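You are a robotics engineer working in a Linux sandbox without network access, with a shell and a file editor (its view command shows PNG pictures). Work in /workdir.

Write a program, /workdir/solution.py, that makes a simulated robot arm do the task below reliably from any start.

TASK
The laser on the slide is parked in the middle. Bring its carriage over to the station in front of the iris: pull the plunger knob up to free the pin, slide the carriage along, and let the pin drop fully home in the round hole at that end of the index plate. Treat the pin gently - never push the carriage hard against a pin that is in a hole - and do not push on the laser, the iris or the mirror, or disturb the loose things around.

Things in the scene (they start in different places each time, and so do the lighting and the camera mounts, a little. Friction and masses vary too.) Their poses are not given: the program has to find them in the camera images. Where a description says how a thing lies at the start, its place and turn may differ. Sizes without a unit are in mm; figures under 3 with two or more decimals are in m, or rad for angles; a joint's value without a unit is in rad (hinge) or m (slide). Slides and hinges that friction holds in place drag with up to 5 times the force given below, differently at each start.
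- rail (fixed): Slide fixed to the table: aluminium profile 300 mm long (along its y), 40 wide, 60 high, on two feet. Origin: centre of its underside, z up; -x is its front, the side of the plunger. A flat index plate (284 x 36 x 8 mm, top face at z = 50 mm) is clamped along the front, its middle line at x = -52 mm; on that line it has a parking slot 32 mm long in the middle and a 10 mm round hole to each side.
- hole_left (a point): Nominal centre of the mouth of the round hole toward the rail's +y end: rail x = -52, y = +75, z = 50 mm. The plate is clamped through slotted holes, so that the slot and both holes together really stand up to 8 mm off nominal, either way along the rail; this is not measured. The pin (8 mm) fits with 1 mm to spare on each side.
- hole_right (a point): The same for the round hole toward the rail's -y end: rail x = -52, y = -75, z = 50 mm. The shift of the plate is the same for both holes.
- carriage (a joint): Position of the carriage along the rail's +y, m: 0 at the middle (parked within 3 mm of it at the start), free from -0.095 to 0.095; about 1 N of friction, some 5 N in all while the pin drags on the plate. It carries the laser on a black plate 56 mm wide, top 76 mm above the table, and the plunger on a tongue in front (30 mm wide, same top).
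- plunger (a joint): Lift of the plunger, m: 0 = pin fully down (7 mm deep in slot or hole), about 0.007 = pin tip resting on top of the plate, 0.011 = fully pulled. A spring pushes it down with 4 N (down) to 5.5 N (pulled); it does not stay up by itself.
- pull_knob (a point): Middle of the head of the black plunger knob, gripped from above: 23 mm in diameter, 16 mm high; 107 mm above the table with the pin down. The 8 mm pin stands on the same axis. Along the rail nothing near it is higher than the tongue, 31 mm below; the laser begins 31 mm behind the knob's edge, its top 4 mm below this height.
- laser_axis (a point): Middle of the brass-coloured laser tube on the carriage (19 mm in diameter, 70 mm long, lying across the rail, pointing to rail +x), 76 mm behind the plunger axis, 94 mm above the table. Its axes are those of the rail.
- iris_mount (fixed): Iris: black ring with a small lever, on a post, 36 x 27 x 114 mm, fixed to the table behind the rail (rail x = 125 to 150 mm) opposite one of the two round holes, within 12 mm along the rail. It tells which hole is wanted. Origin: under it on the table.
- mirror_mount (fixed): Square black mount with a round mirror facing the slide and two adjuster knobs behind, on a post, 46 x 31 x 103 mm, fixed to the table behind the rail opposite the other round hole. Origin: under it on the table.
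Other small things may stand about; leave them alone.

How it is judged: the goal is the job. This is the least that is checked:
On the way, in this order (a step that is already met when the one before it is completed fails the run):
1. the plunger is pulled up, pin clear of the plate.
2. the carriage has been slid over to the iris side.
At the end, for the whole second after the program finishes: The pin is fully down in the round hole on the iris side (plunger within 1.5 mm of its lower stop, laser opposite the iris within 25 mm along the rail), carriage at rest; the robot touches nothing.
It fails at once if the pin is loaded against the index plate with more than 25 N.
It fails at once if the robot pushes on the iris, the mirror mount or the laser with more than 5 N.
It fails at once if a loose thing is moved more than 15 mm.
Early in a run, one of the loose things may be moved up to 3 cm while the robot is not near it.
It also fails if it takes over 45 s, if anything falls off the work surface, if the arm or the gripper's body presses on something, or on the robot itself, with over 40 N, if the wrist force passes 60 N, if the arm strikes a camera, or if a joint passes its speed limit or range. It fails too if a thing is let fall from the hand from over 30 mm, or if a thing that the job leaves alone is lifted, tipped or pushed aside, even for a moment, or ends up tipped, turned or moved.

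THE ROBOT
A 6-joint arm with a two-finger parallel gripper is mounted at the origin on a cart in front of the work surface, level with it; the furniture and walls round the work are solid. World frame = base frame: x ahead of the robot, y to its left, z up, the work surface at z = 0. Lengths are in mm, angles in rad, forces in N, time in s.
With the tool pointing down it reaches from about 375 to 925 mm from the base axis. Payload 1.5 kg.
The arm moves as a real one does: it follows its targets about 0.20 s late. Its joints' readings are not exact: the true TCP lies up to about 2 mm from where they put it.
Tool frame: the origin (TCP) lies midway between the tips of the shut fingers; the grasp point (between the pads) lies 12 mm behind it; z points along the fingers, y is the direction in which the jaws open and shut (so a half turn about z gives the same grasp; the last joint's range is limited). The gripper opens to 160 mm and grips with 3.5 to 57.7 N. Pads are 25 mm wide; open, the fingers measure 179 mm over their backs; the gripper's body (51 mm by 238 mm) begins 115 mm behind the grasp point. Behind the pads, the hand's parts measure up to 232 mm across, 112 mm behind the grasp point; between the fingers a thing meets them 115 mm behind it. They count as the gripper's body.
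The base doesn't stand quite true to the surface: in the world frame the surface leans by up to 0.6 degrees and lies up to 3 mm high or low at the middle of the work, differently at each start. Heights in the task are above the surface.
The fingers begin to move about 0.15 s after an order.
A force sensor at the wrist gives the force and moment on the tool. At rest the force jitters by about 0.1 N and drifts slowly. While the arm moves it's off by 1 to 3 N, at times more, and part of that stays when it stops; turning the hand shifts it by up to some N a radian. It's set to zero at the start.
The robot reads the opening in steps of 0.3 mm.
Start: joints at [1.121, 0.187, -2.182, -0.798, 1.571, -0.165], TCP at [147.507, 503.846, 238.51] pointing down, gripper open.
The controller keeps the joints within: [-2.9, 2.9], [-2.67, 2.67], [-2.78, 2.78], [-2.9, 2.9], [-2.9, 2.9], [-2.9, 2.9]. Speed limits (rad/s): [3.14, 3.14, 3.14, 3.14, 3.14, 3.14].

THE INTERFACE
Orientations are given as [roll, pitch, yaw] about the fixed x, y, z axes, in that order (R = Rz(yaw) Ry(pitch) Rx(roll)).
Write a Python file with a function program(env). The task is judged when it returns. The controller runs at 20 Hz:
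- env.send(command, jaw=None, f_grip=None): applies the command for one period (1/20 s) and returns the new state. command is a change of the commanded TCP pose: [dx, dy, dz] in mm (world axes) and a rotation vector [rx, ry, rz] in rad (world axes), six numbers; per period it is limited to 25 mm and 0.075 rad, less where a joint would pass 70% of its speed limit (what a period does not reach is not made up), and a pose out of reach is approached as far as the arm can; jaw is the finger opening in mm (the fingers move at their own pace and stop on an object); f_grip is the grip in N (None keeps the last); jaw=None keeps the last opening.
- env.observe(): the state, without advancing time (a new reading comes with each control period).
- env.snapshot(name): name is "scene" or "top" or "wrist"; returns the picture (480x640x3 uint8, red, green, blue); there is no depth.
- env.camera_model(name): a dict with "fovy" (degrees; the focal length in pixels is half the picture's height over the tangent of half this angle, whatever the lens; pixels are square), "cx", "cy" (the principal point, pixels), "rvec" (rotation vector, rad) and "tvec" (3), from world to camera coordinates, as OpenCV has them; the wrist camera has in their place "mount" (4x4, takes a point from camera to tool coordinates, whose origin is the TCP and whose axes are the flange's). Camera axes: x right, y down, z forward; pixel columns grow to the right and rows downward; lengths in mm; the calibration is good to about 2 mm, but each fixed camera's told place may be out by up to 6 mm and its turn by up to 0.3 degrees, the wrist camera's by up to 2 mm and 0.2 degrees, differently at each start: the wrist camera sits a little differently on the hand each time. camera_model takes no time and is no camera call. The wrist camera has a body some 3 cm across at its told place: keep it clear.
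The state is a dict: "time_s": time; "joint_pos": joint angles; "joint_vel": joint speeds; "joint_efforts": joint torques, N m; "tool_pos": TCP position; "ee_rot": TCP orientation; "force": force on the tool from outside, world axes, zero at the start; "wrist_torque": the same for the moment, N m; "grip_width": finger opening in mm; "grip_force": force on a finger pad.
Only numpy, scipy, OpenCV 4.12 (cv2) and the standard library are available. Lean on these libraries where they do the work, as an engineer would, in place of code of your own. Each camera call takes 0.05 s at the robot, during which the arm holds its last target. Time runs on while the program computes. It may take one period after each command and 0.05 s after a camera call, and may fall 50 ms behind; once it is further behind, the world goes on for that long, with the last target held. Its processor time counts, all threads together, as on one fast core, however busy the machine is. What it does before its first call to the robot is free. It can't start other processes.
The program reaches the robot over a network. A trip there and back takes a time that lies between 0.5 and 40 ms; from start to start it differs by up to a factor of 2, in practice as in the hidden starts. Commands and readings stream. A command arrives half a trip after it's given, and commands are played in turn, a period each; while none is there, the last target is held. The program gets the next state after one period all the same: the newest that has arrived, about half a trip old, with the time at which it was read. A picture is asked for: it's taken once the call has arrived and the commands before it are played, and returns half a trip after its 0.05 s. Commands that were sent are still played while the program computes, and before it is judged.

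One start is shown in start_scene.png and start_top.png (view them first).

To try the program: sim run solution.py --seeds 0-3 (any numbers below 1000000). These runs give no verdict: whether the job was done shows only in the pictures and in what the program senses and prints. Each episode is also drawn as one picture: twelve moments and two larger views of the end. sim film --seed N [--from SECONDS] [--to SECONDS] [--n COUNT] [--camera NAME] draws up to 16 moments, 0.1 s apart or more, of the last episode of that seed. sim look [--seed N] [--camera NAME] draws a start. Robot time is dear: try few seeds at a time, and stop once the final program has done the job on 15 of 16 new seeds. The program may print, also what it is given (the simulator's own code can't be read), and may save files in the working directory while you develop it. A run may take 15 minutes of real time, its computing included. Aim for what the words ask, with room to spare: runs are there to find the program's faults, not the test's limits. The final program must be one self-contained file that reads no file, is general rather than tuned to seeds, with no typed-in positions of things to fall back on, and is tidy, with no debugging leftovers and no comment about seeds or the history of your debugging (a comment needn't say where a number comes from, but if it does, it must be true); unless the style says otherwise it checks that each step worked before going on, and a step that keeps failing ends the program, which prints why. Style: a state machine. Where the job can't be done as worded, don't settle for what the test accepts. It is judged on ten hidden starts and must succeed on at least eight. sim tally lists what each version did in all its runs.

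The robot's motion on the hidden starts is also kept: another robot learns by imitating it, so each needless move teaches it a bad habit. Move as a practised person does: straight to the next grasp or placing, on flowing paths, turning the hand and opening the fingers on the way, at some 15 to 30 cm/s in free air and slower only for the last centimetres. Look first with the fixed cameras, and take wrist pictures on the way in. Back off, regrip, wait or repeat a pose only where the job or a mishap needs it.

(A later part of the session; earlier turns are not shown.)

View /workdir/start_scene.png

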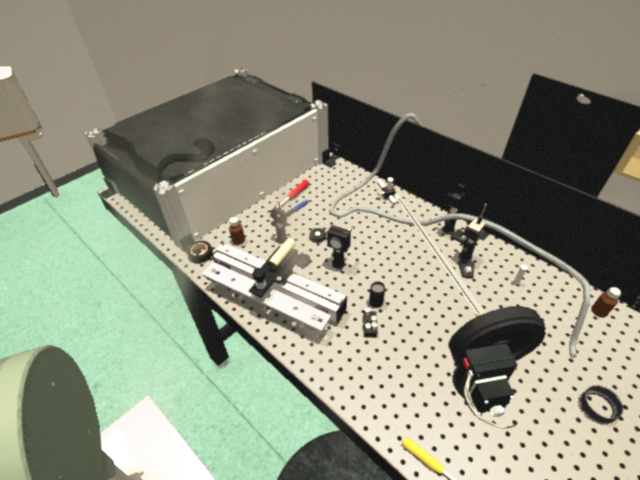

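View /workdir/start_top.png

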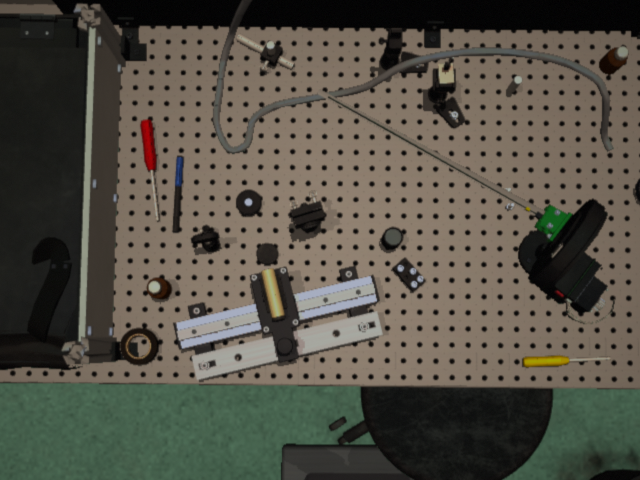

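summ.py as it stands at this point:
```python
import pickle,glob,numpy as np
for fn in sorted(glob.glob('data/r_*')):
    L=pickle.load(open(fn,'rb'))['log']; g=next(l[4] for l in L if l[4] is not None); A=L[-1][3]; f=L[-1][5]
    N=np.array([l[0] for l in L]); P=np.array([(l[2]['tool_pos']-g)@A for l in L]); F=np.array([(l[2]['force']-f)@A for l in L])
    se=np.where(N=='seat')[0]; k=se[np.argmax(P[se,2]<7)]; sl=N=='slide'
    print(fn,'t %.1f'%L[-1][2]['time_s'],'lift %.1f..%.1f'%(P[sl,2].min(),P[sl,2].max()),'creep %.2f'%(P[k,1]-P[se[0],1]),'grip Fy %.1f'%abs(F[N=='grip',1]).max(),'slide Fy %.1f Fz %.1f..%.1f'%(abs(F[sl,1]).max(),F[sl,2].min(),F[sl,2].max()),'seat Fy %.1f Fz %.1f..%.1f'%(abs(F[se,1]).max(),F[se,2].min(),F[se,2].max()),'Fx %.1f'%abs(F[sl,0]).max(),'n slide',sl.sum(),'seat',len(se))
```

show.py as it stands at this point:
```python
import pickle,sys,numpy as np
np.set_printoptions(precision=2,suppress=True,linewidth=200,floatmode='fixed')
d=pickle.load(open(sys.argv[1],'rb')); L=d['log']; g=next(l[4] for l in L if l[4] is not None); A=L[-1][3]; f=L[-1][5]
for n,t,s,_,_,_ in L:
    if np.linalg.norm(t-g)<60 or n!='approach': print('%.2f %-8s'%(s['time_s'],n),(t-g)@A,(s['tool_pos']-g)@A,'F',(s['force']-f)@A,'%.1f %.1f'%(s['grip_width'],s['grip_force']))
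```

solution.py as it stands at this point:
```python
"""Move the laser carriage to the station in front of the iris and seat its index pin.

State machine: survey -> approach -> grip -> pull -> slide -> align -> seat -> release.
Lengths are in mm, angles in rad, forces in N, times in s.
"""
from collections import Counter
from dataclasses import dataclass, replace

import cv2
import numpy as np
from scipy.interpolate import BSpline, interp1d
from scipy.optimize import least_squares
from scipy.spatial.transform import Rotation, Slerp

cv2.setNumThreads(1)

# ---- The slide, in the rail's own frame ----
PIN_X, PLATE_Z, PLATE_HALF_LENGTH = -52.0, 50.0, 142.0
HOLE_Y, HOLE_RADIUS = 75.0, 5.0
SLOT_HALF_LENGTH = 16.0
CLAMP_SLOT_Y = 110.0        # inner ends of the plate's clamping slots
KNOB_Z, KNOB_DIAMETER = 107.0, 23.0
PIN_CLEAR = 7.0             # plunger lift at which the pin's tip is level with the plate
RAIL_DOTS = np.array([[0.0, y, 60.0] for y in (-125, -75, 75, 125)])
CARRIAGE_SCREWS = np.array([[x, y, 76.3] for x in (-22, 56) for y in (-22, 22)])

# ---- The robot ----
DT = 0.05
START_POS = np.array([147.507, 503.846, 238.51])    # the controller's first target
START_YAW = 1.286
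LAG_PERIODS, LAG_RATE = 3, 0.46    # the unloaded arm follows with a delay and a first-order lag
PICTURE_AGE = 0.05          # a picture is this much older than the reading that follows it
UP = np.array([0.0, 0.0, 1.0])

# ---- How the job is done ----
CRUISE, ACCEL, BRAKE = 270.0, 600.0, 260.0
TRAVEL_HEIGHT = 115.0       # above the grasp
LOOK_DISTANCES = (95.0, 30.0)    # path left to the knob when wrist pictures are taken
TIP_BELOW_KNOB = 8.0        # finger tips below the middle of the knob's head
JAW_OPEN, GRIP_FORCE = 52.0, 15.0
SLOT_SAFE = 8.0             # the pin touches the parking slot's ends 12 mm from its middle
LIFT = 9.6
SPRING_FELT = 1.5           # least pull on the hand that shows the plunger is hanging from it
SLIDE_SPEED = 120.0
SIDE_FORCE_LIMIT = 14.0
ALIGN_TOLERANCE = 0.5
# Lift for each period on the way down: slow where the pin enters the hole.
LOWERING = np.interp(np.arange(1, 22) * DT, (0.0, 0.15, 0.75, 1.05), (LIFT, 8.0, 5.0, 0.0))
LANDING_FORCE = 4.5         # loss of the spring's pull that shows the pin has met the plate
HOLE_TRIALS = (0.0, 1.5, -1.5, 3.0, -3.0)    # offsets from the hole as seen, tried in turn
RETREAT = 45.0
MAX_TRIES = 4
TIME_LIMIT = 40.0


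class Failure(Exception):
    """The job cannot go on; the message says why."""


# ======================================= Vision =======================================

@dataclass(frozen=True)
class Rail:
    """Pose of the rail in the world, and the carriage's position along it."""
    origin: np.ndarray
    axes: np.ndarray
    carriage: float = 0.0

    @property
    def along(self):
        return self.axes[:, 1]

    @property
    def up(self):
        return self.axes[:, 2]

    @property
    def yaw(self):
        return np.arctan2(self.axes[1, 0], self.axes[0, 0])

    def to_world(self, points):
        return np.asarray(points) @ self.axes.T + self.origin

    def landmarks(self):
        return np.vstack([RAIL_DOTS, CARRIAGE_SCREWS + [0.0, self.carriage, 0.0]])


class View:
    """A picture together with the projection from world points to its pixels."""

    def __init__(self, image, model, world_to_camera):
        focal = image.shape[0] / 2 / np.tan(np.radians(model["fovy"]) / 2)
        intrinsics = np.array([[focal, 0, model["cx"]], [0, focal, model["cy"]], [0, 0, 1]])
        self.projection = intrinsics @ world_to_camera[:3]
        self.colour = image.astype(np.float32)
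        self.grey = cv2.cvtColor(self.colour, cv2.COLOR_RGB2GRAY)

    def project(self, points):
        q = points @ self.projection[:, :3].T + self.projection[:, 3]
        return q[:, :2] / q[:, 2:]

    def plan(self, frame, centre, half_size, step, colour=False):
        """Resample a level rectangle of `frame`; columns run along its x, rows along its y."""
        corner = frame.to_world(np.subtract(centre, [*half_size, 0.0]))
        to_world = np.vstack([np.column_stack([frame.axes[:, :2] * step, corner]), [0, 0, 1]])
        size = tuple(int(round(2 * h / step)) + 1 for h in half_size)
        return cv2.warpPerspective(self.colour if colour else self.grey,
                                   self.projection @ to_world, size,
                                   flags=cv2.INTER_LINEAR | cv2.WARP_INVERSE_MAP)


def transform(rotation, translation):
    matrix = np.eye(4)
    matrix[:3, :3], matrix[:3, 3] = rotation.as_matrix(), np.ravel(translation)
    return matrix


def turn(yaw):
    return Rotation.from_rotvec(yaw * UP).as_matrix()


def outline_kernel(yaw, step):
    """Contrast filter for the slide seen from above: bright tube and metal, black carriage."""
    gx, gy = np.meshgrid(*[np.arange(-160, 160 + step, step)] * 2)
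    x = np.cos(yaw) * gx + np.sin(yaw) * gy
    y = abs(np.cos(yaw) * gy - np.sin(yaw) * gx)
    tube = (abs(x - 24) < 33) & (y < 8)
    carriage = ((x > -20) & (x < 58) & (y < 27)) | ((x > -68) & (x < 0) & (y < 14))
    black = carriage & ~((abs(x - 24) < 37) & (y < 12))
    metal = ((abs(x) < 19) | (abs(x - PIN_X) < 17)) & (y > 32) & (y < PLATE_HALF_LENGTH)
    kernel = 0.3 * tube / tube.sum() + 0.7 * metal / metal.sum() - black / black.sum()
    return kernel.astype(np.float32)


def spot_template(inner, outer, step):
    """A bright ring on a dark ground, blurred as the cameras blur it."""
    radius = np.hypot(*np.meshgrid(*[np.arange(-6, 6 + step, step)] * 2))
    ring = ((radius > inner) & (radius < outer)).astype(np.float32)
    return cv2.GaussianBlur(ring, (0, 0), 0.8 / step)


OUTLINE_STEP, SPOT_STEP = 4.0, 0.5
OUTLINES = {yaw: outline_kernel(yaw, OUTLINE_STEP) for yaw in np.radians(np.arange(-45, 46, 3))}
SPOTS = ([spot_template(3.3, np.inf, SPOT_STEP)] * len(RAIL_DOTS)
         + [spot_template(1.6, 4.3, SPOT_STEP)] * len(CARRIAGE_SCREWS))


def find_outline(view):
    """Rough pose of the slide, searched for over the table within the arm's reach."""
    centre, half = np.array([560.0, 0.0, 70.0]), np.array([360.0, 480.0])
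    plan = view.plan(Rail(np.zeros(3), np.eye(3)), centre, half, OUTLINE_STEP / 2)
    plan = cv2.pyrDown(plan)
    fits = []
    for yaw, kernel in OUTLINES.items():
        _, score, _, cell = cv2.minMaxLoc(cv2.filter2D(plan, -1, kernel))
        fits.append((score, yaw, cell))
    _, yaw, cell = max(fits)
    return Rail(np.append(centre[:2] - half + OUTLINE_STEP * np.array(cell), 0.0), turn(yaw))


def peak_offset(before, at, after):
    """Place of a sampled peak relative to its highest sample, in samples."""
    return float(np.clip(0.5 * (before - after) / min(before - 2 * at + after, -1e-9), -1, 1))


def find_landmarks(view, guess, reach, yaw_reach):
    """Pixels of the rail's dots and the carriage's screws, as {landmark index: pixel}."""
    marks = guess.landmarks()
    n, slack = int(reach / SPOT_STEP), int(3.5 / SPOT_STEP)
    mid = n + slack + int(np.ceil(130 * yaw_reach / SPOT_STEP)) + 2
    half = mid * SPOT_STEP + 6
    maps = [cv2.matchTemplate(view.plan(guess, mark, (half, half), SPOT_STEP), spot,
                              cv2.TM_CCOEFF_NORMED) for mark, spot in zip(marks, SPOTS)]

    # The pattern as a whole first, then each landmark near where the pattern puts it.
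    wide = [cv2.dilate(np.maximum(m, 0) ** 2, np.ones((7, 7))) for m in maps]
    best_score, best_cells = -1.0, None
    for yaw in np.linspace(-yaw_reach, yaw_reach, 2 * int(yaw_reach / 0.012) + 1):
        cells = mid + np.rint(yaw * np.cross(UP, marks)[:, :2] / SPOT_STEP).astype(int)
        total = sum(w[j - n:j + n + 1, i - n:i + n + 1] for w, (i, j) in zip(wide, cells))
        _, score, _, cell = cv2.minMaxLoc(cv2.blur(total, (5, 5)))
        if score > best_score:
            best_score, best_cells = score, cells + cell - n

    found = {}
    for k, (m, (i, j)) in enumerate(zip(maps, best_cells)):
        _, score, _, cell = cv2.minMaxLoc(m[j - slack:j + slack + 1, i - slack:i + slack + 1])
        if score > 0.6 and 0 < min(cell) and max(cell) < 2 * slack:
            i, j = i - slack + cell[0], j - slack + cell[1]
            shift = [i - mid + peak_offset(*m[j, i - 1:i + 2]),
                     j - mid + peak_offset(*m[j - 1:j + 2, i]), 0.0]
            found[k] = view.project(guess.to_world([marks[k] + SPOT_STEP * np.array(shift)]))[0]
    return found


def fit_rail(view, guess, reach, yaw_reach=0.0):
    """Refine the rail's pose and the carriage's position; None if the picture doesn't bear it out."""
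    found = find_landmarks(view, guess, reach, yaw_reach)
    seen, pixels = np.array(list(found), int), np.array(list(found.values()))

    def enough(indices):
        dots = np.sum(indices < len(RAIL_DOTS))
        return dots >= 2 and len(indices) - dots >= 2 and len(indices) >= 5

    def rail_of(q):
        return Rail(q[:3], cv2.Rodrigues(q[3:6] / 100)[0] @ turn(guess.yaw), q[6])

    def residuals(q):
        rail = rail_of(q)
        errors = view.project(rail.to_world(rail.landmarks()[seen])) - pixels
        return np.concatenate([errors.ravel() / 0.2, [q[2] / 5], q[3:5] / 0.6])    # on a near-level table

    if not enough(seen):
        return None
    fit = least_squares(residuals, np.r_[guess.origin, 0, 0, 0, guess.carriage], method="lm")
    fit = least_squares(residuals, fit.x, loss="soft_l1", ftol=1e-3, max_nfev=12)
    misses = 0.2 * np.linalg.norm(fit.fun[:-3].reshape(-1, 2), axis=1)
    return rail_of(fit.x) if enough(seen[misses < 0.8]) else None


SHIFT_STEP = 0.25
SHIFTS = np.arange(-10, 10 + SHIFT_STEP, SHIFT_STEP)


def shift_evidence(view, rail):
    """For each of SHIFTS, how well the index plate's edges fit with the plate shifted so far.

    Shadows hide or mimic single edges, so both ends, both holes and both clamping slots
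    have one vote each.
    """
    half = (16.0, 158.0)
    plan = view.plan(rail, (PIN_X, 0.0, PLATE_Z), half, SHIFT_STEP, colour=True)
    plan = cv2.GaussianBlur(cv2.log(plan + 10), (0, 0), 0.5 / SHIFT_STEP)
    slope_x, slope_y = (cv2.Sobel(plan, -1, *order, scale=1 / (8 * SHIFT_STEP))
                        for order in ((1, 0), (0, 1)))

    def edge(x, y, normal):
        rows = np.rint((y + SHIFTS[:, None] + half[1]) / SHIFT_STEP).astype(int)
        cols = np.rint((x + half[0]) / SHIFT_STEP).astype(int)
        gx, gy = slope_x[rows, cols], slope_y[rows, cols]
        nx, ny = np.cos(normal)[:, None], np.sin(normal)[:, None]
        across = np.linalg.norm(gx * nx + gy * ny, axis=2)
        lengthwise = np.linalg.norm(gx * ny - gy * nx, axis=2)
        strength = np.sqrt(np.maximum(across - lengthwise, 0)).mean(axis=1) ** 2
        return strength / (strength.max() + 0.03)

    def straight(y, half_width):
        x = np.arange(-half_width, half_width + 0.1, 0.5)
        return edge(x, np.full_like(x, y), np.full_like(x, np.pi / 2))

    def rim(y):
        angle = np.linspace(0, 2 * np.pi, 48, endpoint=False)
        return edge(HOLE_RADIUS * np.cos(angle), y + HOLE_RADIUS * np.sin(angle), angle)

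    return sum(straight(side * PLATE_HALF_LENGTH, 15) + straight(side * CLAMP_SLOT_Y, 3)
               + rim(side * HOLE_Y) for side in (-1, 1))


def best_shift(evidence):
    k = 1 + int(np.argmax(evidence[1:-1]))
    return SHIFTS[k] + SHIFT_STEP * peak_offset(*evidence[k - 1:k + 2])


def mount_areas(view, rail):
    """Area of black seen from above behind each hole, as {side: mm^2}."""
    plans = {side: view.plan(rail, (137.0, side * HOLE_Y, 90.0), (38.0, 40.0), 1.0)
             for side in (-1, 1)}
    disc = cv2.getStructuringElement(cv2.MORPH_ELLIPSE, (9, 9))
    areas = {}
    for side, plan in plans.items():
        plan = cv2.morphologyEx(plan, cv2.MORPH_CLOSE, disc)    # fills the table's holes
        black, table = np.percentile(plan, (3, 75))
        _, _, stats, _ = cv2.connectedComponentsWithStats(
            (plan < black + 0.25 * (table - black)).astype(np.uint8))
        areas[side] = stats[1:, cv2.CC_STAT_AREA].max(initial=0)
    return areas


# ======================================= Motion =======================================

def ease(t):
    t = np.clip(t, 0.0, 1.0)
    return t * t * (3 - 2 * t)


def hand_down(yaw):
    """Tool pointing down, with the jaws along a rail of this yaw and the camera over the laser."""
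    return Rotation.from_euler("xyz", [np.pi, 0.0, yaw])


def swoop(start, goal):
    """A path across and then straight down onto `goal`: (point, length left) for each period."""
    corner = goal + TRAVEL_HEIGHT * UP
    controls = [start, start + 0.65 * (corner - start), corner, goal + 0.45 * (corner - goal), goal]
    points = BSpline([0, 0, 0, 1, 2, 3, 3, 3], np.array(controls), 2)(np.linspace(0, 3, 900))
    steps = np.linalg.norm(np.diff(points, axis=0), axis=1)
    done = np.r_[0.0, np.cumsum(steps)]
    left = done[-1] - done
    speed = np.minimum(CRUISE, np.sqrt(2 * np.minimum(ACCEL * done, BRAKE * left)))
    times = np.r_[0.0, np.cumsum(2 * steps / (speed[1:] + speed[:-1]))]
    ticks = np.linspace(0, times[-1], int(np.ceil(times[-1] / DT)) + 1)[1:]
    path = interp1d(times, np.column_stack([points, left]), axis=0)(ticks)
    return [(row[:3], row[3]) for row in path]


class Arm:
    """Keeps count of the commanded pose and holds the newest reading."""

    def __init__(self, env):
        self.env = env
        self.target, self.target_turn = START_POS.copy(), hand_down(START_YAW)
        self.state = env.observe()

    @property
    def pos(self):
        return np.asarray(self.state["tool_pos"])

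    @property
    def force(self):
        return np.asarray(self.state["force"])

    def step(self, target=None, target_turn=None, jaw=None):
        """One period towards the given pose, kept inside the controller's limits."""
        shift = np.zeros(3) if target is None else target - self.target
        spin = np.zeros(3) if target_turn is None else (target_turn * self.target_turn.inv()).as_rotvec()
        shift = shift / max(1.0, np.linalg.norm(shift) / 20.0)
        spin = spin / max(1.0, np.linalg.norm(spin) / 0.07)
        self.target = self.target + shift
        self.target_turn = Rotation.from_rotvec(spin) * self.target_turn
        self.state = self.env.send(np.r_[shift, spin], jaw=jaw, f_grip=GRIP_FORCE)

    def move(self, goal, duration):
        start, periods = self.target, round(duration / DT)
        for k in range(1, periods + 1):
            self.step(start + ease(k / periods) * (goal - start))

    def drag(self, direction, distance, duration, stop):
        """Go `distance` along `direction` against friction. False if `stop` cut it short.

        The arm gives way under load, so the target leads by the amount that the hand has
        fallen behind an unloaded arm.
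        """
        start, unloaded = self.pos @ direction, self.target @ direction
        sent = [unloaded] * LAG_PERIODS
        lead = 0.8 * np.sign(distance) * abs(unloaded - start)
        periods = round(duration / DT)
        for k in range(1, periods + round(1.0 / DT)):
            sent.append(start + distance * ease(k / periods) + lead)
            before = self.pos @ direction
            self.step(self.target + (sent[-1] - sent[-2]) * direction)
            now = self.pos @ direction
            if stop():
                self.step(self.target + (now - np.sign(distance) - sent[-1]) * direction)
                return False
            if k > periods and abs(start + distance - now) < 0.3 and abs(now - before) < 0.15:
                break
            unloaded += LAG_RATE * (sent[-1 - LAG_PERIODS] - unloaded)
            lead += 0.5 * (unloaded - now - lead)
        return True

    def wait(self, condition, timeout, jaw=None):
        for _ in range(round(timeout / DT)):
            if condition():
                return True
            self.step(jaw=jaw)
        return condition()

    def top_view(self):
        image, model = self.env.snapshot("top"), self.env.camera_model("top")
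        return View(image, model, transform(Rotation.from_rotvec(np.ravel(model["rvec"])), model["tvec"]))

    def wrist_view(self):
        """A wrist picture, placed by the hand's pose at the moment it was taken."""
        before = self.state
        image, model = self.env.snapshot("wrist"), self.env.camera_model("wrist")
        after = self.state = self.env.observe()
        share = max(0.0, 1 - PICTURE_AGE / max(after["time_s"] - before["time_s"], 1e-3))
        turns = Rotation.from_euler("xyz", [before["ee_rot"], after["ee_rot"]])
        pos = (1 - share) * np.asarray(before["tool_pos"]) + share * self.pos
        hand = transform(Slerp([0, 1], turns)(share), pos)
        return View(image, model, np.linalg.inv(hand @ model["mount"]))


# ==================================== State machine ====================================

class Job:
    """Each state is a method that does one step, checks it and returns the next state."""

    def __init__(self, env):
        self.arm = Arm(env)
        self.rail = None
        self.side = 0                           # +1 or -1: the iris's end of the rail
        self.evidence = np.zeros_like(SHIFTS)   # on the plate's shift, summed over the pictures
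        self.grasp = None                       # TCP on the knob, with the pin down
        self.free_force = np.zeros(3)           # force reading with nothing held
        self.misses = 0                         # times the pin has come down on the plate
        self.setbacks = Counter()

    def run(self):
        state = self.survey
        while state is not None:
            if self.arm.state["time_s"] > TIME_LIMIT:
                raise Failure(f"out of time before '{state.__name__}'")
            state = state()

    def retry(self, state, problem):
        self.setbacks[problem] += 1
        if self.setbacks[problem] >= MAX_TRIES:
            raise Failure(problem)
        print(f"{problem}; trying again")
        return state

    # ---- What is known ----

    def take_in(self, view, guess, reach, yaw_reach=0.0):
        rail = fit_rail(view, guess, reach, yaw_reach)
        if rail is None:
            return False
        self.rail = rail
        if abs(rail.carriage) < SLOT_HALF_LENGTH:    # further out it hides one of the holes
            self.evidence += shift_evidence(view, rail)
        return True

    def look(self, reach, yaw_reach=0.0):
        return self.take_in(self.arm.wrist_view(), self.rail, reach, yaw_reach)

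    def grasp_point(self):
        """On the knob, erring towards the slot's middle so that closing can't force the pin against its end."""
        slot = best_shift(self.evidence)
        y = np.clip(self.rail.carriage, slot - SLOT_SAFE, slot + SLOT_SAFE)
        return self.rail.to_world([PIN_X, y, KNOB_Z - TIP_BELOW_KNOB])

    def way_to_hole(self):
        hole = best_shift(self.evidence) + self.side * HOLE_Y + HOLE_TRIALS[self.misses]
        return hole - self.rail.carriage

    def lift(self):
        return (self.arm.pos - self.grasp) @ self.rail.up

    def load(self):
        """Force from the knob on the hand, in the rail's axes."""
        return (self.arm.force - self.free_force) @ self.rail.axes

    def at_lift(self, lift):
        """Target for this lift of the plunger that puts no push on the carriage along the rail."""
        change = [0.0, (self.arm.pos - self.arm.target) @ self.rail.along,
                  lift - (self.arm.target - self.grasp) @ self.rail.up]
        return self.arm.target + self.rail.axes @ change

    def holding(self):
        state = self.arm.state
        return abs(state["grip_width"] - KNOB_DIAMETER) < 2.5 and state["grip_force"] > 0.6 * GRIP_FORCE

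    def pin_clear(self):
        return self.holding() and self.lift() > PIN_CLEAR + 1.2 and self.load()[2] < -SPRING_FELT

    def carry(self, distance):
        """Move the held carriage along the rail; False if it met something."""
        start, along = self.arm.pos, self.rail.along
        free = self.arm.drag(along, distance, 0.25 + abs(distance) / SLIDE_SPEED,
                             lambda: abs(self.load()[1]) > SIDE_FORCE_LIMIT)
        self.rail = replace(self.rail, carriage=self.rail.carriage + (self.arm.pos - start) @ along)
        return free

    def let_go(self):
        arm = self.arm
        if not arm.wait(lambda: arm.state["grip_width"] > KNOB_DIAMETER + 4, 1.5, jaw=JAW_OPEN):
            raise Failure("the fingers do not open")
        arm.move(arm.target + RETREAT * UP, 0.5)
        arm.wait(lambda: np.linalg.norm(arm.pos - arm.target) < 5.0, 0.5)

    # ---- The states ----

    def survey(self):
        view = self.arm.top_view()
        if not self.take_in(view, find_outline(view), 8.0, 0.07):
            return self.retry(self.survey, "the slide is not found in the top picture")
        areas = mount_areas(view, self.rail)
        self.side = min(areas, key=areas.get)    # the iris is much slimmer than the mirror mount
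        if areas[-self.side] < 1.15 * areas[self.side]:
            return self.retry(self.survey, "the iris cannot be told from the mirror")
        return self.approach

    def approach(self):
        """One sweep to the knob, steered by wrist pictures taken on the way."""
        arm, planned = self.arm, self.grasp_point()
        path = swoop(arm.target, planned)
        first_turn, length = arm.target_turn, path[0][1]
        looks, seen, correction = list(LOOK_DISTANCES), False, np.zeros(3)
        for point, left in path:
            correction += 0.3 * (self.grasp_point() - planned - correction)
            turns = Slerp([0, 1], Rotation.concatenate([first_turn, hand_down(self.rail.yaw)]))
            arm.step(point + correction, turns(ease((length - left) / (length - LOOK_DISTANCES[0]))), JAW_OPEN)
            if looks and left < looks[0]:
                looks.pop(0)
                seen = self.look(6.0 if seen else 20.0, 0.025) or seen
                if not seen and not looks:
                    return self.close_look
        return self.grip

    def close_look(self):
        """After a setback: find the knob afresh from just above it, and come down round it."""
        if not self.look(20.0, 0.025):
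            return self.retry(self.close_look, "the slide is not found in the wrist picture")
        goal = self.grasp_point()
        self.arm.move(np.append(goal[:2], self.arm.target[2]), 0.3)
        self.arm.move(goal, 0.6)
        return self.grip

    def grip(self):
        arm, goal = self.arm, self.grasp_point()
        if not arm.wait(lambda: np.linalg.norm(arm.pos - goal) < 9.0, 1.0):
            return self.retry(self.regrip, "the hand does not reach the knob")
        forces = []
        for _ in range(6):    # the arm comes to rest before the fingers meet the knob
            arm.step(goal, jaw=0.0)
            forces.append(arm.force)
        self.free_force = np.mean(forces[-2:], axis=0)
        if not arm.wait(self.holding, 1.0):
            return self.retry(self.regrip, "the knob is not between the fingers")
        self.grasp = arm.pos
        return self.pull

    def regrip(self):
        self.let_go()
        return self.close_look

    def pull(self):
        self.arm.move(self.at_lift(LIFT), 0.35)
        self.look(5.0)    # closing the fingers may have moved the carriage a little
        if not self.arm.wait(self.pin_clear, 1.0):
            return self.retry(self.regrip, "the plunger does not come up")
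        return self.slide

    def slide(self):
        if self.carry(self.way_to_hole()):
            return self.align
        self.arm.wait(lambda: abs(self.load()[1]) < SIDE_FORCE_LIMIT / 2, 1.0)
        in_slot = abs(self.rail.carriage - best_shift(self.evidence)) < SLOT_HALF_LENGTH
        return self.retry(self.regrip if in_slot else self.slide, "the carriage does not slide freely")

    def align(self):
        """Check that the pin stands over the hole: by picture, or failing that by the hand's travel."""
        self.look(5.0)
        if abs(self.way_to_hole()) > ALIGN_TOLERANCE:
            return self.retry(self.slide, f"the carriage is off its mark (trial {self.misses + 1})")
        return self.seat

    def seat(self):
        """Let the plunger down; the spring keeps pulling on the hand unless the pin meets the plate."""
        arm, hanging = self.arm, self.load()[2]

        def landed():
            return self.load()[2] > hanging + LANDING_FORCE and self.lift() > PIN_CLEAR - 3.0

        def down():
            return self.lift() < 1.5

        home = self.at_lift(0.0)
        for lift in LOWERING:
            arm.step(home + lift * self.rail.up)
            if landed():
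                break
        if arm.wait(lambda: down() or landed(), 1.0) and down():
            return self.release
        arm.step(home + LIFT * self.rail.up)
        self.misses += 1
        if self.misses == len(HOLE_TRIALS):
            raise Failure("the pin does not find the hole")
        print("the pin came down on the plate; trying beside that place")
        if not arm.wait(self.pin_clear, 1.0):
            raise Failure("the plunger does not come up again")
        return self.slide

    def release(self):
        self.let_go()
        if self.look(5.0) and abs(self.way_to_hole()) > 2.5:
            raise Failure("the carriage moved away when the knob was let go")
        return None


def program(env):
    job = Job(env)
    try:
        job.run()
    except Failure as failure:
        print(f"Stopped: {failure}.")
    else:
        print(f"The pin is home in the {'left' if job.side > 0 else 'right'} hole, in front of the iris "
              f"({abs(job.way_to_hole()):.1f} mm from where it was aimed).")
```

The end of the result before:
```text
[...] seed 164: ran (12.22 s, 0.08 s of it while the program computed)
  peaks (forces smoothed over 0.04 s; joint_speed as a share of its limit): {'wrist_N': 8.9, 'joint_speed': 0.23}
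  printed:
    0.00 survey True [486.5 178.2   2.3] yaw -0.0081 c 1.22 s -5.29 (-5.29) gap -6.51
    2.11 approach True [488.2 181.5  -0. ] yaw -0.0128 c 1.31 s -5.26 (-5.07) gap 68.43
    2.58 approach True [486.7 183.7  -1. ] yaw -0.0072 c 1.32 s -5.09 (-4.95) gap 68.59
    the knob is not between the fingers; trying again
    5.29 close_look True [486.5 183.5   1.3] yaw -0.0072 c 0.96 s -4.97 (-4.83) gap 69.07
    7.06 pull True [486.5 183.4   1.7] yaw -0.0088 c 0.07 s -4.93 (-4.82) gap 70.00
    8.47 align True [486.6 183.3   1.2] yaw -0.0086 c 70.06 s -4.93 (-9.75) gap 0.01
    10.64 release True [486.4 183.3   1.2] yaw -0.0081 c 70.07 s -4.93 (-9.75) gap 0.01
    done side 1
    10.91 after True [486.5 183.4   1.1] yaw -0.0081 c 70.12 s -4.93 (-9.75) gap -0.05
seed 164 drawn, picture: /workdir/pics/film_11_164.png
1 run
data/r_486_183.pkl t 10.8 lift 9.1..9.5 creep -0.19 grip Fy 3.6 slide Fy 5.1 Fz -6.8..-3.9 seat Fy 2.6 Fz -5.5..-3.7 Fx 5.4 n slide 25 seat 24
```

```bash
cd /workdir; sim run solution.py --seeds 1000-1007
```

```text
seed 1000: ran (9.07 s, 0.09 s of it while the program computed)
  peaks (forces smoothed over 0.04 s; joint_speed as a share of its limit): {'wrist_N': 9.02, 'joint_speed': 0.25}
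  printed:
    The pin is home in the left hole, in front of the iris (0.5 mm from where it was aimed).
seed 1001: ran (9.12 s, 0.08 s of it while the program computed)
  peaks (forces smoothed over 0.04 s; joint_speed as a share of its limit): {'wrist_N': 9.88, 'joint_speed': 0.25}
  printed:
    The pin is home in the right hole, in front of the iris (0.3 mm from where it was aimed).
seed 1002: ran (9.04 s, 0.09 s of it while the program computed)
  peaks (forces smoothed over 0.04 s; joint_speed as a share of its limit): {'wrist_N': 9.31, 'joint_speed': 0.27}
  printed:
    The pin is home in the right hole, in front of the iris (0.2 mm from where it was aimed).
seed 1003: ran (9.59 s, 0.09 s of it while the program computed)
  peaks (forces smoothed over 0.04 s; joint_speed as a share of its limit): {'wrist_N': 9.69, 'joint_speed': 0.22}
  printed:
    the carriage is off its mark (trial 1); trying again
    The pin is home in the right hole, in front of the iris (0.0 mm from where it was aimed).
seed 1004: ran (9.22 s, 0.08 s of it while the program computed)
  peaks (forces smoothed over 0.04 s; joint_speed as a share of its limit): {'wrist_N': 8.81, 'joint_speed': 0.21}
  printed:
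    The pin is home in the right hole, in front of the iris (0.3 mm from where it was aimed).
seed 1005: ran (9.53 s, 0.09 s of it while the program computed)
  peaks (forces smoothed over 0.04 s; joint_speed as a share of its limit): {'wrist_N': 9.09, 'joint_speed': 0.21}
  printed:
    the carriage is off its mark (trial 1); trying again
    The pin is home in the right hole, in front of the iris (0.0 mm from where it was aimed).
seed 1006: ran (9.16 s, 0.08 s of it while the program computed)
  peaks (forces smoothed over 0.04 s; joint_speed as a share of its limit): {'wrist_N': 9.52, 'joint_speed': 0.21}
  printed:
    The pin is home in the left hole, in front of the iris (0.3 mm from where it was aimed).
seed 1007: ran (10.2 s, 0.08 s of it while the program computed)
  peaks (forces smoothed over 0.04 s; joint_speed as a share of its limit): {'wrist_N': 8.66, 'joint_speed': 0.22}
  printed:
    the carriage is off its mark (trial 1); trying again
    The pin is home in the right hole, in front of the iris (0.3 mm from where it was aimed).
seed 1000 drawn, picture: /workdir/pics/film_19_1000.png
seed 1001 drawn, picture: /workdir/pics/film_19_1001.png
seed 1002 drawn, picture: /workdir/pics/film_19_1002.png
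seed 1003 drawn, picture: /workdir/pics/film_19_1003.png
seed 1004 drawn, picture: /workdir/pics/film_19_1004.png
seed 1005 drawn, picture: /workdir/pics/film_19_1005.png
seed 1006 drawn, picture: /workdir/pics/film_19_1006.png
seed 1007 drawn, picture: /workdir/pics/film_19_1007.png
8 run
```

```bash
cd /workdir; cat solution.py wrap.py > dev.py; rm data/r_*; sim run dev.py --seeds 1003,1007 || (sim run dev.py --seeds 1003; sim run dev.py --seeds 1007); python3 summ.py; for f in data/r_*; do python3 show.py $f | grep -E 'pull|slide' | tail -n +5; echo; done
```

```text
seed 1003: ran (9.85 s, 0.08 s of it while the program computed)
  peaks (forces smoothed over 0.04 s; joint_speed as a share of its limit): {'wrist_N': 9.69, 'joint_speed': 0.22}
  printed:
    0.00 survey True [530.2  86.1  -1. ] yaw 0.1460 c 2.80 s 3.48 (3.48) gap 0.69
    2.46 approach True [528.2  82.3  -1.3] yaw 0.1496 c 2.74 s 3.50 (3.52) gap -74.24
    2.92 approach True [526.8  83.7  -1.3] yaw 0.1515 c 2.65 s 3.54 (3.60) gap -74.11
    4.14 pull True [5.268e+02 8.360e+01 4.000e-01] yaw 0.1513 c 2.75 s 3.56 (3.62) gap -74.19
    5.71 align True [5.266e+02 8.380e+01 4.000e-01] yaw 0.1511 c -70.87 s 3.56 (-9.75) gap -0.57
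    the carriage is off its mark (trial 1); trying again
    6.17 align True [5.266e+02 8.370e+01 5.000e-01] yaw 0.1510 c -71.25 s 3.56 (-9.75) gap -0.19
    8.28 release True [526.6  83.9   0.7] yaw 0.1513 c -71.44 s 3.56 (-9.75) gap 0.00
    done side -1
    8.55 after True [5.266e+02 8.390e+01 4.000e-01] yaw 0.1512 c -71.49 s 3.56 (-9.75) gap 0.05
seed 1007: ran (10.47 s, 0.08 s of it while the program computed)
  peaks (forces smoothed over 0.04 s; joint_speed as a share of its limit): {'wrist_N': 8.66, 'joint_speed': 0.22}
  printed:
    0.00 survey True [5.272e+02 7.920e+01 1.000e-01] yaw 0.2530 c -1.64 s 2.49 (2.49) gap 4.13
    2.51 approach True [529.1  85.4  -2.1] yaw 0.2522 c -1.85 s 2.46 (2.44) gap -70.69
    2.98 approach True [529.3  85.   -1.4] yaw 0.2518 c -1.78 s 2.47 (2.49) gap -70.75
    4.24 pull True [529.3  84.8  -1.4] yaw 0.2520 c -0.21 s 2.53 (2.67) gap -72.27
    6.21 align True [529.4  85.   -1.3] yaw 0.2516 c -73.80 s 2.53 (-9.75) gap 1.32
    the carriage is off its mark (trial 1); trying again
    6.72 align True [529.4  85.1  -1.4] yaw 0.2514 c -72.61 s 2.53 (-9.75) gap 0.14
    8.89 release True [529.2  84.9  -2.4] yaw 0.2518 c -72.80 s 2.53 (-9.75) gap 0.32
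    done side -1
    9.16 after True [529.2  84.8  -2.1] yaw 0.2521 c -72.92 s 2.53 (-9.75) gap 0.45
seed 1003 drawn, picture: /workdir/pics/film_21_1003.png
seed 1007 drawn, picture: /workdir/pics/film_21_1007.png
2 run
data/r_526_83.pkl t 8.5 lift 9.2..9.7 creep 0.09 grip Fy 0.4 slide Fy 6.9 Fz -5.8..-4.4 seat Fy 3.9 Fz -5.1..-3.4 Fx 5.6 n slide 36 seat 24
data/r_529_84.pkl t 9.1 lift 8.9..9.4 creep -0.02 grip Fy 3.2 slide Fy 4.9 Fz -6.4..-4.0 seat Fy 1.3 Fz -5.5..-3.6 Fx 5.8 n slide 45 seat 24
3.98 pull     [-0.55  0.10  7.54] [-0.24  0.03  0.53] F [ 5.57 -1.42 -6.02] 22.8 15.0
4.03 pull     [-0.55  0.06  9.02] [-0.28  0.05  1.99] F [ 6.27 -1.81 -5.80] 22.8 15.0
4.08 pull     [-0.55  0.05  9.60] [-0.27  0.06  3.81] F [ 6.03 -1.65 -6.24] 22.8 15.0
4.19 pull     [-0.55  0.05  9.60] [-0.24  0.08  7.76] F [ 5.49 -1.26 -5.84] 22.8 15.0
4.24 pull     [-0.55  0.05  9.60] [-0.24  0.09  8.72] F [ 5.06 -1.27 -5.64] 22.8 15.0
4.29 slide    [-0.55 -0.68  9.60] [-0.24  0.09  9.25] F [ 5.13 -1.67 -5.26] 22.8 15.0
4.34 slide    [-0.55 -2.79  9.61] [-0.25  0.09  9.50] F [ 5.40 -1.25 -5.27] 22.8 15.0
4.39 slide    [-0.55 -6.07  9.62] [-0.25  0.09  9.62] F [ 5.42 -1.26 -5.06] 22.8 15.0
4.44 slide    [ -0.55 -10.34   9.63] [-0.25  0.05  9.66] F [ 5.57 -0.21 -4.84] 22.8 15.0
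4.49 slide    [ -0.55 -15.58   9.64] [-0.24 -0.06  9.57] F [ 4.69  2.26 -5.00] 22.8 15.0
4.54 slide    [ -0.55 -21.90   9.66] [-0.25 -0.46  9.40] F [ 5.44  6.87 -5.19] 22.8 15.0
4.59 slide    [ -0.55 -29.23   9.68] [-0.25 -3.33  9.38] F [ 5.15  6.42 -4.78] 22.8 15.0
4.64 slide    [ -0.55 -36.39   9.70] [-0.27 -7.92  9.42] F [ 5.01  5.04 -4.37] 22.8 15.0
4.69 slide    [ -0.56 -43.03   9.72] [ -0.28 -12.96   9.43] F [ 4.58  5.79 -4.71] 22.8 15.0
4.74 slide    [ -0.56 -49.56   9.73] [ -0.29 -19.07   9.50] F [ 5.08  5.35 -5.35] 22.8 15.0
4.79 slide    [ -0.56 -55.80   9.75] [ -0.30 -25.73   9.58] F [ 4.17  5.94 -5.77] 22.8 15.0
4.84 slide    [ -0.56 -61.52   9.76] [ -0.31 -32.28   9.65] F [ 4.79  5.30 -5.23] 22.8 15.0
4.89 slide    [ -0.56 -66.65   9.78] [ -0.33 -38.79   9.64] F [ 5.36  5.49 -5.79] 22.8 15.0
4.94 slide    [ -0.56 -70.98   9.79] [ -0.34 -45.18   9.63] F [ 3.71  5.71 -5.62] 22.8 15.0
4.99 slide    [ -0.56 -74.30   9.80] [ -0.36 -51.17   9.61] F [ 3.63  5.22 -4.42] 22.8 15.0
5.04 slide    [ -0.56 -76.47   9.80] [ -0.37 -56.68   9.59] F [ 3.97  4.50 -4.69] 22.8 15.0
5.09 slide    [ -0.56 -77.32   9.81] [ -0.39 -61.57   9.59] F [ 4.99  4.53 -4.65] 22.8 15.0
5.14 slide    [ -0.56 -77.45   9.81] [ -0.40 -65.64   9.59] F [ 4.18  3.67 -5.34] 22.8 15.0
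5.19 slide    [ -0.56 -77.61   9.81] [ -0.41 -68.76   9.61] F [ 4.15  2.62 -4.81] 22.8 15.0
5.24 slide    [ -0.56 -77.77   9.81] [ -0.42 -70.82   9.63] F [ 3.87  3.63 -4.90] 22.8 15.0
5.29 slide    [ -0.56 -77.91   9.81] [ -0.42 -71.98   9.63] F [ 3.85  4.20 -5.34] 22.8 15.0
5.34 slide    [ -0.56 -78.01   9.81] [ -0.43 -72.66   9.64] F [ 4.13  4.12 -5.50] 22.8 15.0
5.39 slide    [ -0.56 -78.10   9.81] [ -0.43 -73.10   9.65] F [ 4.28  3.84 -5.10] 22.8 15.0
5.44 slide    [ -0.56 -78.15   9.81] [ -0.43 -73.38   9.65] F [ 4.25  3.58 -5.01] 22.8 15.0
5.49 slide    [ -0.56 -78.20   9.81] [ -0.43 -73.56   9.65] F [ 4.27  3.83 -5.16] 22.8 15.0
5.54 slide    [ -0.56 -78.25   9.81] [ -0.43 -73.70   9.65] F [ 4.21  3.80 -5.01] 22.8 15.0
5.59 slide    [ -0.56 -78.28   9.81] [ -0.43 -73.79   9.65] F [ 4.17  3.94 -5.19] 22.8 15.0
5.64 slide    [ -0.56 -78.30   9.81] [ -0.43 -73.86   9.65] F [ 4.14  4.00 -4.96] 22.8 15.0
5.76 slide    [ -0.56 -77.49   9.81] [ -0.43 -73.97   9.65] F [ 4.29  3.92 -5.03] 22.8 15.0
5.81 slide    [ -0.56 -78.05   9.81] [ -0.43 -74.00   9.65] F [ 4.23  3.87 -5.18] 22.8 15.0
5.86 slide    [ -0.56 -78.41   9.81] [ -0.43 -74.00   9.65] F [ 4.23  3.79 -5.04] 22.8 15.0
5.91 slide    [ -0.56 -78.65   9.81] [ -0.43 -74.00   9.65] F [ 4.10  3.87 -5.05] 22.8 15.0
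5.96 slide    [ -0.56 -78.57   9.81] [ -0.43 -74.00   9.65] F [ 4.21  3.81 -4.97] 22.8 15.0
6.01 slide    [ -0.56 -78.53   9.81] [ -0.43 -74.01   9.65] F [ 4.44  3.93 -4.98] 22.8 15.0
6.06 slide    [ -0.56 -78.60   9.81] [ -0.43 -74.13   9.65] F [ 4.41  3.65 -5.09] 22.8 15.0
6.11 slide    [ -0.56 -78.69   9.81] [ -0.43 -74.22   9.67] F [ 4.49  3.71 -4.84] 22.8 15.0

4.08 pull     [-0.59  0.10  7.53] [-0.24  0.45  0.31] F [ 5.58 -1.88 -5.12] 22.8 15.0
4.12 pull     [-0.59 -0.02  9.02] [-0.30  1.08  1.53] F [ 6.17 -1.12 -6.27] 22.8 15.0
4.17 pull     [-0.59 -0.06  9.60] [-0.30  1.15  3.30] F [ 5.87 -0.79 -5.98] 22.8 15.0
4.29 pull     [-0.59 -0.06  9.60] [-0.29  1.14  7.32] F [ 5.38 -0.73 -5.49] 22.8 15.0
4.34 pull     [-0.59 -0.06  9.60] [-0.29  1.14  8.35] F [ 5.55 -0.77 -5.72] 22.8 15.0
4.39 slide    [-0.59 -0.54  9.60] [-0.30  1.14  8.94] F [ 4.86 -0.69 -5.67] 22.8 15.0
4.44 slide    [-0.59 -2.71  9.58] [-0.31  1.14  9.23] F [ 5.32 -0.71 -5.61] 22.8 15.0
4.49 slide    [-0.59 -5.96  9.56] [-0.31  1.14  9.36] F [ 5.47 -0.64 -5.59] 22.8 15.0
4.54 slide    [ -0.59 -10.15   9.53] [-0.31  1.12  9.38] F [ 5.28  0.49 -5.62] 22.8 15.0
4.59 slide    [ -0.59 -15.23   9.50] [-0.30  1.02  9.25] F [ 4.99  2.60 -5.34] 22.8 15.0
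4.64 slide    [ -0.59 -21.36   9.45] [-0.32  0.11  9.08] F [ 5.55  4.65 -5.56] 22.8 15.0
4.69 slide    [ -0.58 -28.26   9.41] [-0.31 -2.97  9.17] F [ 4.58  4.25 -5.31] 22.8 15.0
4.74 slide    [ -0.58 -34.97   9.36] [-0.28 -7.17  9.26] F [ 5.13  3.31 -5.86] 22.8 15.0
4.79 slide    [ -0.58 -41.45   9.32] [ -0.27 -11.96   9.32] F [ 5.11  3.96 -5.54] 22.8 15.0
4.84 slide    [ -0.58 -47.88   9.27] [ -0.26 -17.71   9.30] F [ 5.02  4.92 -4.30] 22.8 15.0
4.89 slide    [ -0.58 -54.02   9.23] [ -0.24 -23.99   9.25] F [ 5.25  4.66 -4.39] 22.8 15.0
4.94 slide    [ -0.58 -59.64   9.19] [ -0.23 -30.31   9.17] F [ 4.43  4.46 -6.08] 22.8 15.0
4.99 slide    [ -0.58 -64.64   9.16] [ -0.22 -36.64   9.07] F [ 4.36  3.64 -4.27] 22.8 15.0
5.04 slide    [ -0.57 -68.85   9.13] [ -0.21 -42.91   9.01] F [ 3.77  3.26 -4.05] 22.8 15.0
5.09 slide    [ -0.57 -72.07   9.11] [ -0.20 -48.87   8.95] F [ 3.85  2.32 -4.97] 22.8 15.0
5.14 slide    [ -0.57 -74.14   9.09] [ -0.19 -54.36   8.90] F [ 4.41  2.55 -5.56] 22.8 15.0
5.19 slide    [ -0.57 -74.89   9.09] [ -0.20 -59.39   8.87] F [ 5.20  2.71 -6.36] 22.8 15.0
5.24 slide    [ -0.57 -74.86   9.09] [ -0.19 -63.95   8.92] F [ 5.09  1.77 -5.56] 22.8 15.0
5.29 slide    [ -0.57 -74.63   9.09] [ -0.19 -67.49   8.96] F [ 5.33  1.55 -5.74] 22.8 15.0
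5.34 slide    [ -0.57 -74.33   9.09] [ -0.20 -69.94   9.02] F [ 5.09  2.02 -5.79] 22.8 15.0
5.39 slide    [ -0.57 -74.00   9.10] [ -0.20 -71.46   9.07] F [ 4.94  1.82 -5.41] 22.8 15.0
5.44 slide    [ -0.57 -73.62   9.10] [ -0.20 -72.20   9.11] F [ 4.89  1.76 -5.31] 22.8 15.0
5.49 slide    [ -0.57 -73.30   9.10] [ -0.21 -72.36   9.11] F [ 4.96  1.89 -5.39] 22.8 15.0
5.54 slide    [ -0.57 -73.12   9.10] [ -0.21 -72.35   9.12] F [ 5.09  1.87 -5.45] 22.8 15.0
5.59 slide    [ -0.57 -73.00   9.10] [ -0.21 -72.36   9.12] F [ 4.88  1.80 -5.31] 22.8 15.0
5.64 slide    [ -0.57 -72.82   9.10] [ -0.21 -72.36   9.11] F [ 5.07  1.84 -5.53] 22.8 15.0
5.69 slide    [ -0.57 -72.60   9.10] [ -0.21 -72.36   9.12] F [ 4.99  2.04 -5.29] 22.8 15.0
5.74 slide    [ -0.57 -72.38   9.11] [ -0.21 -72.36   9.11] F [ 5.04  1.91 -5.40] 22.8 15.0
5.79 slide    [ -0.57 -72.18   9.11] [ -0.21 -72.35   9.12] F [ 4.82  1.80 -5.37] 22.8 15.0
5.84 slide    [ -0.57 -72.00   9.11] [ -0.21 -72.34   9.13] F [ 5.04  1.57 -5.50] 22.8 15.0
5.89 slide    [ -0.57 -71.81   9.11] [ -0.20 -72.33   9.14] F [ 5.01  1.00 -5.40] 22.8 15.0
5.94 slide    [ -0.57 -71.62   9.11] [ -0.21 -72.32   9.15] F [ 4.95  0.95 -5.29] 22.8 15.0
5.99 slide    [ -0.57 -71.43   9.11] [ -0.21 -72.31   9.16] F [ 4.88  0.73 -5.22] 22.8 15.0
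6.04 slide    [ -0.57 -71.24   9.11] [ -0.21 -72.30   9.18] F [ 4.97  0.60 -5.24] 22.8 15.0
6.09 slide    [ -0.57 -71.05   9.12] [ -0.22 -72.28   9.20] F [ 5.11  0.01 -5.42] 22.8 15.0
6.14 slide    [ -0.57 -70.88   9.12] [ -0.23 -72.25   9.23] F [ 5.42 -0.51 -5.37] 22.8 15.0
6.26 slide    [ -0.57 -71.01   9.12] [ -0.23 -72.22   9.29] F [ 5.40 -1.23 -5.47] 22.8 15.0
6.31 slide    [ -0.57 -70.55   9.12] [ -0.23 -72.22   9.30] F [ 5.54 -1.42 -5.46] 22.8 15.0
6.36 slide    [ -0.57 -70.10   9.12] [ -0.23 -72.18   9.30] F [ 5.58 -1.35 -5.46] 22.8 15.0
6.41 slide    [ -0.57 -69.76   9.12] [ -0.23 -72.14   9.30] F [ 5.59 -1.38 -5.56] 22.8 15.0
6.46 slide    [ -0.57 -69.67   9.13] [ -0.23 -71.99   9.30] F [ 5.43 -1.49 -5.34] 22.8 15.0
6.51 slide    [ -0.57 -69.68   9.13] [ -0.23 -71.69   9.28] F [ 5.72 -1.72 -5.42] 22.8 15.0
6.56 slide    [ -0.57 -69.68   9.13] [ -0.24 -71.36   9.25] F [ 5.76 -1.66 -5.43] 22.8 15.0
6.61 slide    [ -0.57 -69.68   9.13] [ -0.24 -71.13   9.23] F [ 5.56 -1.37 -5.52] 22.8 15.0
6.66 slide    [ -0.57 -69.69   9.13] [ -0.24 -71.02   9.22] F [ 5.60 -1.32 -5.48] 22.8 15.0
```

```bash
cd /workdir; python3 - <<'E'
s=open('solution.py').read()
def rep(a,b):
    global s
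    assert s.count(a)==1,a; s=s.replace(a,b)
rep("import Rotation, Slerp\n","import Rotation, Slerp\nfrom scipy.special import betainc\n")
rep("distance * ease(k / periods) + lead)","distance * glide(k / periods) + lead)")
rep("def hand_down(",'''def glide(t):
    """Like `ease`, but with a long, slow finish."""
    return betainc(2.5, 4.0, min(t, 1.0))


def hand_down(''')
rep("if k > periods and abs(start + distance - now) < 0.3 and abs(now - before) < 0.15:","if k > periods and (start + distance - now) * np.sign(distance) < 0.25 and abs(now - before) < 0.15:")
rep("SLIDE_SPEED = 120.0","SLIDE_SPEED = 85.0")
rep("ALIGN_TOLERANCE = 0.5","ALIGN_TOLERANCE = 0.55")
open('solution.py','w').write(s)
E
cat solution.py wrap.py > dev.py; rm data/r_*; sim run dev.py --seeds 1003,1005,1007 | grep -v -E 'survey|approach|drawn'; python3 summ.py; for f in data/r_*; do python3 show.py $f | grep -E 'slide' | tail -n 14; echo; done
```

```text
seed 1003: ran (9.43 s, 0.08 s of it while the program computed)
  peaks (forces smoothed over 0.04 s; joint_speed as a share of its limit): {'wrist_N': 9.85, 'joint_speed': 0.22}
  printed:
    4.14 pull True [5.268e+02 8.360e+01 4.000e-01] yaw 0.1513 c 2.75 s 3.56 (3.62) gap -74.19
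    5.76 align True [5.266e+02 8.380e+01 4.000e-01] yaw 0.1511 c -70.93 s 3.56 (-9.75) gap -0.51
    7.87 release True [5.265e+02 8.390e+01 3.000e-01] yaw 0.1512 c -71.08 s 3.56 (-9.75) gap -0.36
    done side -1
    8.13 after True [5.266e+02 8.390e+01 5.000e-01] yaw 0.1511 c -71.12 s 3.56 (-9.75) gap -0.32
seed 1005: ran (9.42 s, 0.08 s of it while the program computed)
  peaks (forces smoothed over 0.04 s; joint_speed as a share of its limit): {'wrist_N': 9.13, 'joint_speed': 0.21}
  printed:
    4.12 pull True [5.128e+02 9.200e+01 3.000e-01] yaw 0.1345 c -0.77 s 7.64 (7.65) gap -66.59
    5.69 align True [ 5.129e+02  9.210e+01 -1.000e-01] yaw 0.1341 c -66.87 s 7.64 (-9.75) gap -0.49
    7.86 release True [5.128e+02 9.230e+01 2.000e-01] yaw 0.1342 c -67.09 s 7.64 (-9.75) gap -0.27
    done side -1
    8.12 after True [ 5.13e+02  9.23e+01 -2.00e-01] yaw 0.1340 c -67.07 s 7.64 (-9.75) gap -0.28
seed 1007: ran (10.98 s, 0.08 s of it while the program computed)
  peaks (forces smoothed over 0.04 s; joint_speed as a share of its limit): {'wrist_N': 8.71, 'joint_speed': 0.22}
  printed:
    4.24 pull True [529.3  84.8  -1.4] yaw 0.2520 c -0.21 s 2.53 (2.67) gap -72.27
    5.61 align True [529.4  85.   -1.3] yaw 0.2516 c -73.15 s 2.53 (-9.75) gap 0.68
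    the carriage is off its mark (trial 1); trying again
    6.88 align True [529.4  85.1  -1.4] yaw 0.2515 c -73.05 s 2.53 (-9.75) gap 0.58
    the carriage is off its mark (trial 1); trying again
    7.24 align True [529.4  85.   -1.3] yaw 0.2514 c -72.54 s 2.53 (-9.75) gap 0.07
    9.41 release True [529.1  84.8  -2.4] yaw 0.2517 c -72.76 s 2.53 (-9.75) gap 0.29
    done side -1
    9.68 after True [529.3  84.8  -2.1] yaw 0.2514 c -72.80 s 2.53 (-9.75) gap 0.33
3 run
data/r_513_92.pkl t 8.1 lift 9.3..9.7 creep 0.15 grip Fy 7.3 slide Fy 6.1 Fz -6.4..-3.7 seat Fy 3.6 Fz -5.1..-3.1 Fx 5.5 n slide 28 seat 24
data/r_526_83.pkl t 8.1 lift 9.2..9.7 creep 0.12 grip Fy 0.4 slide Fy 7.0 Fz -5.8..-4.3 seat Fy 3.9 Fz -5.2..-3.1 Fx 5.6 n slide 29 seat 24
data/r_529_84.pkl t 9.6 lift 8.8..9.4 creep -0.01 grip Fy 3.2 slide Fy 5.2 Fz -6.2..-4.1 seat Fy 1.4 Fz -5.3..-3.7 Fx 5.6 n slide 54 seat 24
4.97 slide    [ -0.55 -66.96   9.62] [ -0.16 -48.93   9.68] F [ 4.78  2.98 -4.72] 22.8 15.0
5.03 slide    [ -0.55 -68.39   9.62] [ -0.16 -53.18   9.67] F [ 4.42  4.03 -4.61] 22.8 15.0
5.08 slide    [ -0.55 -69.31   9.62] [ -0.16 -56.73   9.67] F [ 5.42  3.71 -4.70] 22.8 15.0
5.12 slide    [ -0.55 -69.85   9.62] [ -0.15 -59.54   9.67] F [ 5.48  3.64 -4.69] 22.8 15.0
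5.17 slide    [ -0.55 -70.15   9.62] [ -0.15 -61.69   9.68] F [ 4.59  3.60 -4.57] 22.8 15.0
5.22 slide    [ -0.55 -70.30   9.62] [ -0.15 -63.24   9.69] F [ 4.55  3.09 -5.06] 22.8 15.0
5.28 slide    [ -0.55 -70.40   9.62] [ -0.15 -64.30   9.69] F [ 4.67  3.47 -5.39] 22.8 15.0
5.33 slide    [ -0.55 -70.48   9.62] [ -0.15 -64.99   9.69] F [ 4.30  3.28 -5.11] 22.8 15.0
5.38 slide    [ -0.55 -70.55   9.62] [ -0.15 -65.43   9.70] F [ 4.20  3.42 -4.94] 22.8 15.0
5.42 slide    [ -0.55 -70.61   9.62] [ -0.15 -65.70   9.70] F [ 4.29  3.34 -5.16] 22.8 15.0
5.47 slide    [ -0.55 -70.65   9.62] [ -0.15 -65.88   9.70] F [ 4.41  3.76 -5.21] 22.8 15.0
5.53 slide    [ -0.55 -70.68   9.62] [ -0.15 -66.01   9.70] F [ 4.58  3.51 -5.23] 22.8 15.0
5.58 slide    [ -0.55 -70.71   9.62] [ -0.15 -66.09   9.70] F [ 4.45  3.71 -5.08] 22.8 15.0
5.62 slide    [ -0.55 -70.73   9.62] [ -0.15 -66.16   9.70] F [ 4.45  3.37 -5.10] 22.8 15.0

5.04 slide    [ -0.56 -74.75   9.81] [ -0.38 -57.24   9.61] F [ 3.97  4.28 -4.70] 22.8 15.0
5.09 slide    [ -0.56 -76.12   9.82] [ -0.39 -61.45   9.61] F [ 5.02  4.42 -4.71] 22.8 15.0
5.14 slide    [ -0.56 -76.98   9.82] [ -0.40 -64.90   9.62] F [ 4.24  3.76 -5.31] 22.8 15.0
5.19 slide    [ -0.56 -77.48   9.82] [ -0.41 -67.61   9.63] F [ 4.18  2.98 -4.79] 22.8 15.0
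5.24 slide    [ -0.56 -77.75   9.82] [ -0.42 -69.66   9.64] F [ 3.91  3.98 -4.90] 22.8 15.0
5.29 slide    [ -0.56 -77.90   9.82] [ -0.42 -71.14   9.64] F [ 3.84  4.36 -5.38] 22.8 15.0
5.34 slide    [ -0.56 -78.01   9.82] [ -0.43 -72.14   9.65] F [ 4.06  4.14 -5.58] 22.8 15.0
5.39 slide    [ -0.56 -78.09   9.82] [ -0.43 -72.79   9.65] F [ 4.20  3.83 -5.09] 22.8 15.0
5.44 slide    [ -0.56 -78.16   9.82] [ -0.43 -73.20   9.65] F [ 4.24  3.49 -5.01] 22.8 15.0
5.49 slide    [ -0.56 -78.22   9.82] [ -0.43 -73.46   9.66] F [ 4.25  3.79 -5.18] 22.8 15.0
5.54 slide    [ -0.56 -78.26   9.82] [ -0.43 -73.63   9.66] F [ 4.20  3.79 -4.99] 22.8 15.0
5.59 slide    [ -0.56 -78.30   9.82] [ -0.43 -73.75   9.66] F [ 4.09  3.94 -5.20] 22.8 15.0
5.64 slide    [ -0.56 -78.32   9.82] [ -0.43 -73.83   9.66] F [ 4.13  3.99 -4.96] 22.8 15.0
5.69 slide    [ -0.56 -78.34   9.82] [ -0.43 -73.90   9.66] F [ 4.19  3.76 -5.00] 22.8 15.0

6.46 slide    [ -0.59 -70.41   8.97] [ -0.25 -71.63   9.09] F [ 5.50 -0.51 -5.33] 22.8 15.0
6.51 slide    [ -0.59 -70.33   8.97] [ -0.25 -71.63   9.11] F [ 5.57 -0.79 -5.47] 22.8 15.0
6.56 slide    [ -0.59 -70.24   8.97] [ -0.25 -71.62   9.12] F [ 5.62 -0.98 -5.42] 22.8 15.0
6.61 slide    [ -0.59 -70.16   8.97] [ -0.25 -71.62   9.13] F [ 5.49 -1.08 -5.47] 22.8 15.0
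6.66 slide    [ -0.59 -70.07   8.97] [ -0.25 -71.61   9.14] F [ 5.56 -1.15 -5.49] 22.8 15.0
6.71 slide    [ -0.59 -69.98   8.97] [ -0.25 -71.60   9.16] F [ 5.54 -1.32 -5.41] 22.8 15.0
6.76 slide    [ -0.59 -69.90   8.98] [ -0.25 -71.58   9.16] F [ 5.63 -1.36 -5.43] 22.8 15.0
6.81 slide    [ -0.59 -69.83   8.98] [ -0.25 -71.49   9.16] F [ 5.47 -1.32 -5.37] 22.8 15.0
6.92 slide    [ -0.59 -70.04   8.97] [ -0.25 -71.29   9.14] F [ 5.50 -1.51 -5.31] 22.8 15.0
6.97 slide    [ -0.59 -69.70   8.98] [ -0.25 -71.22   9.14] F [ 5.46 -1.29 -5.31] 22.8 15.0
7.03 slide    [ -0.59 -69.49   8.98] [ -0.25 -71.19   9.13] F [ 5.50 -1.23 -5.43] 22.8 15.0
7.08 slide    [ -0.59 -69.42   8.98] [ -0.25 -71.19   9.13] F [ 5.53 -1.33 -5.45] 22.8 15.0
7.12 slide    [ -0.59 -69.47   8.98] [ -0.25 -71.15   9.13] F [ 5.53 -1.28 -5.36] 22.8 15.0
7.17 slide    [ -0.59 -69.46   8.98] [ -0.25 -71.00   9.12] F [ 5.50 -1.34 -5.39] 22.8 15.0
```

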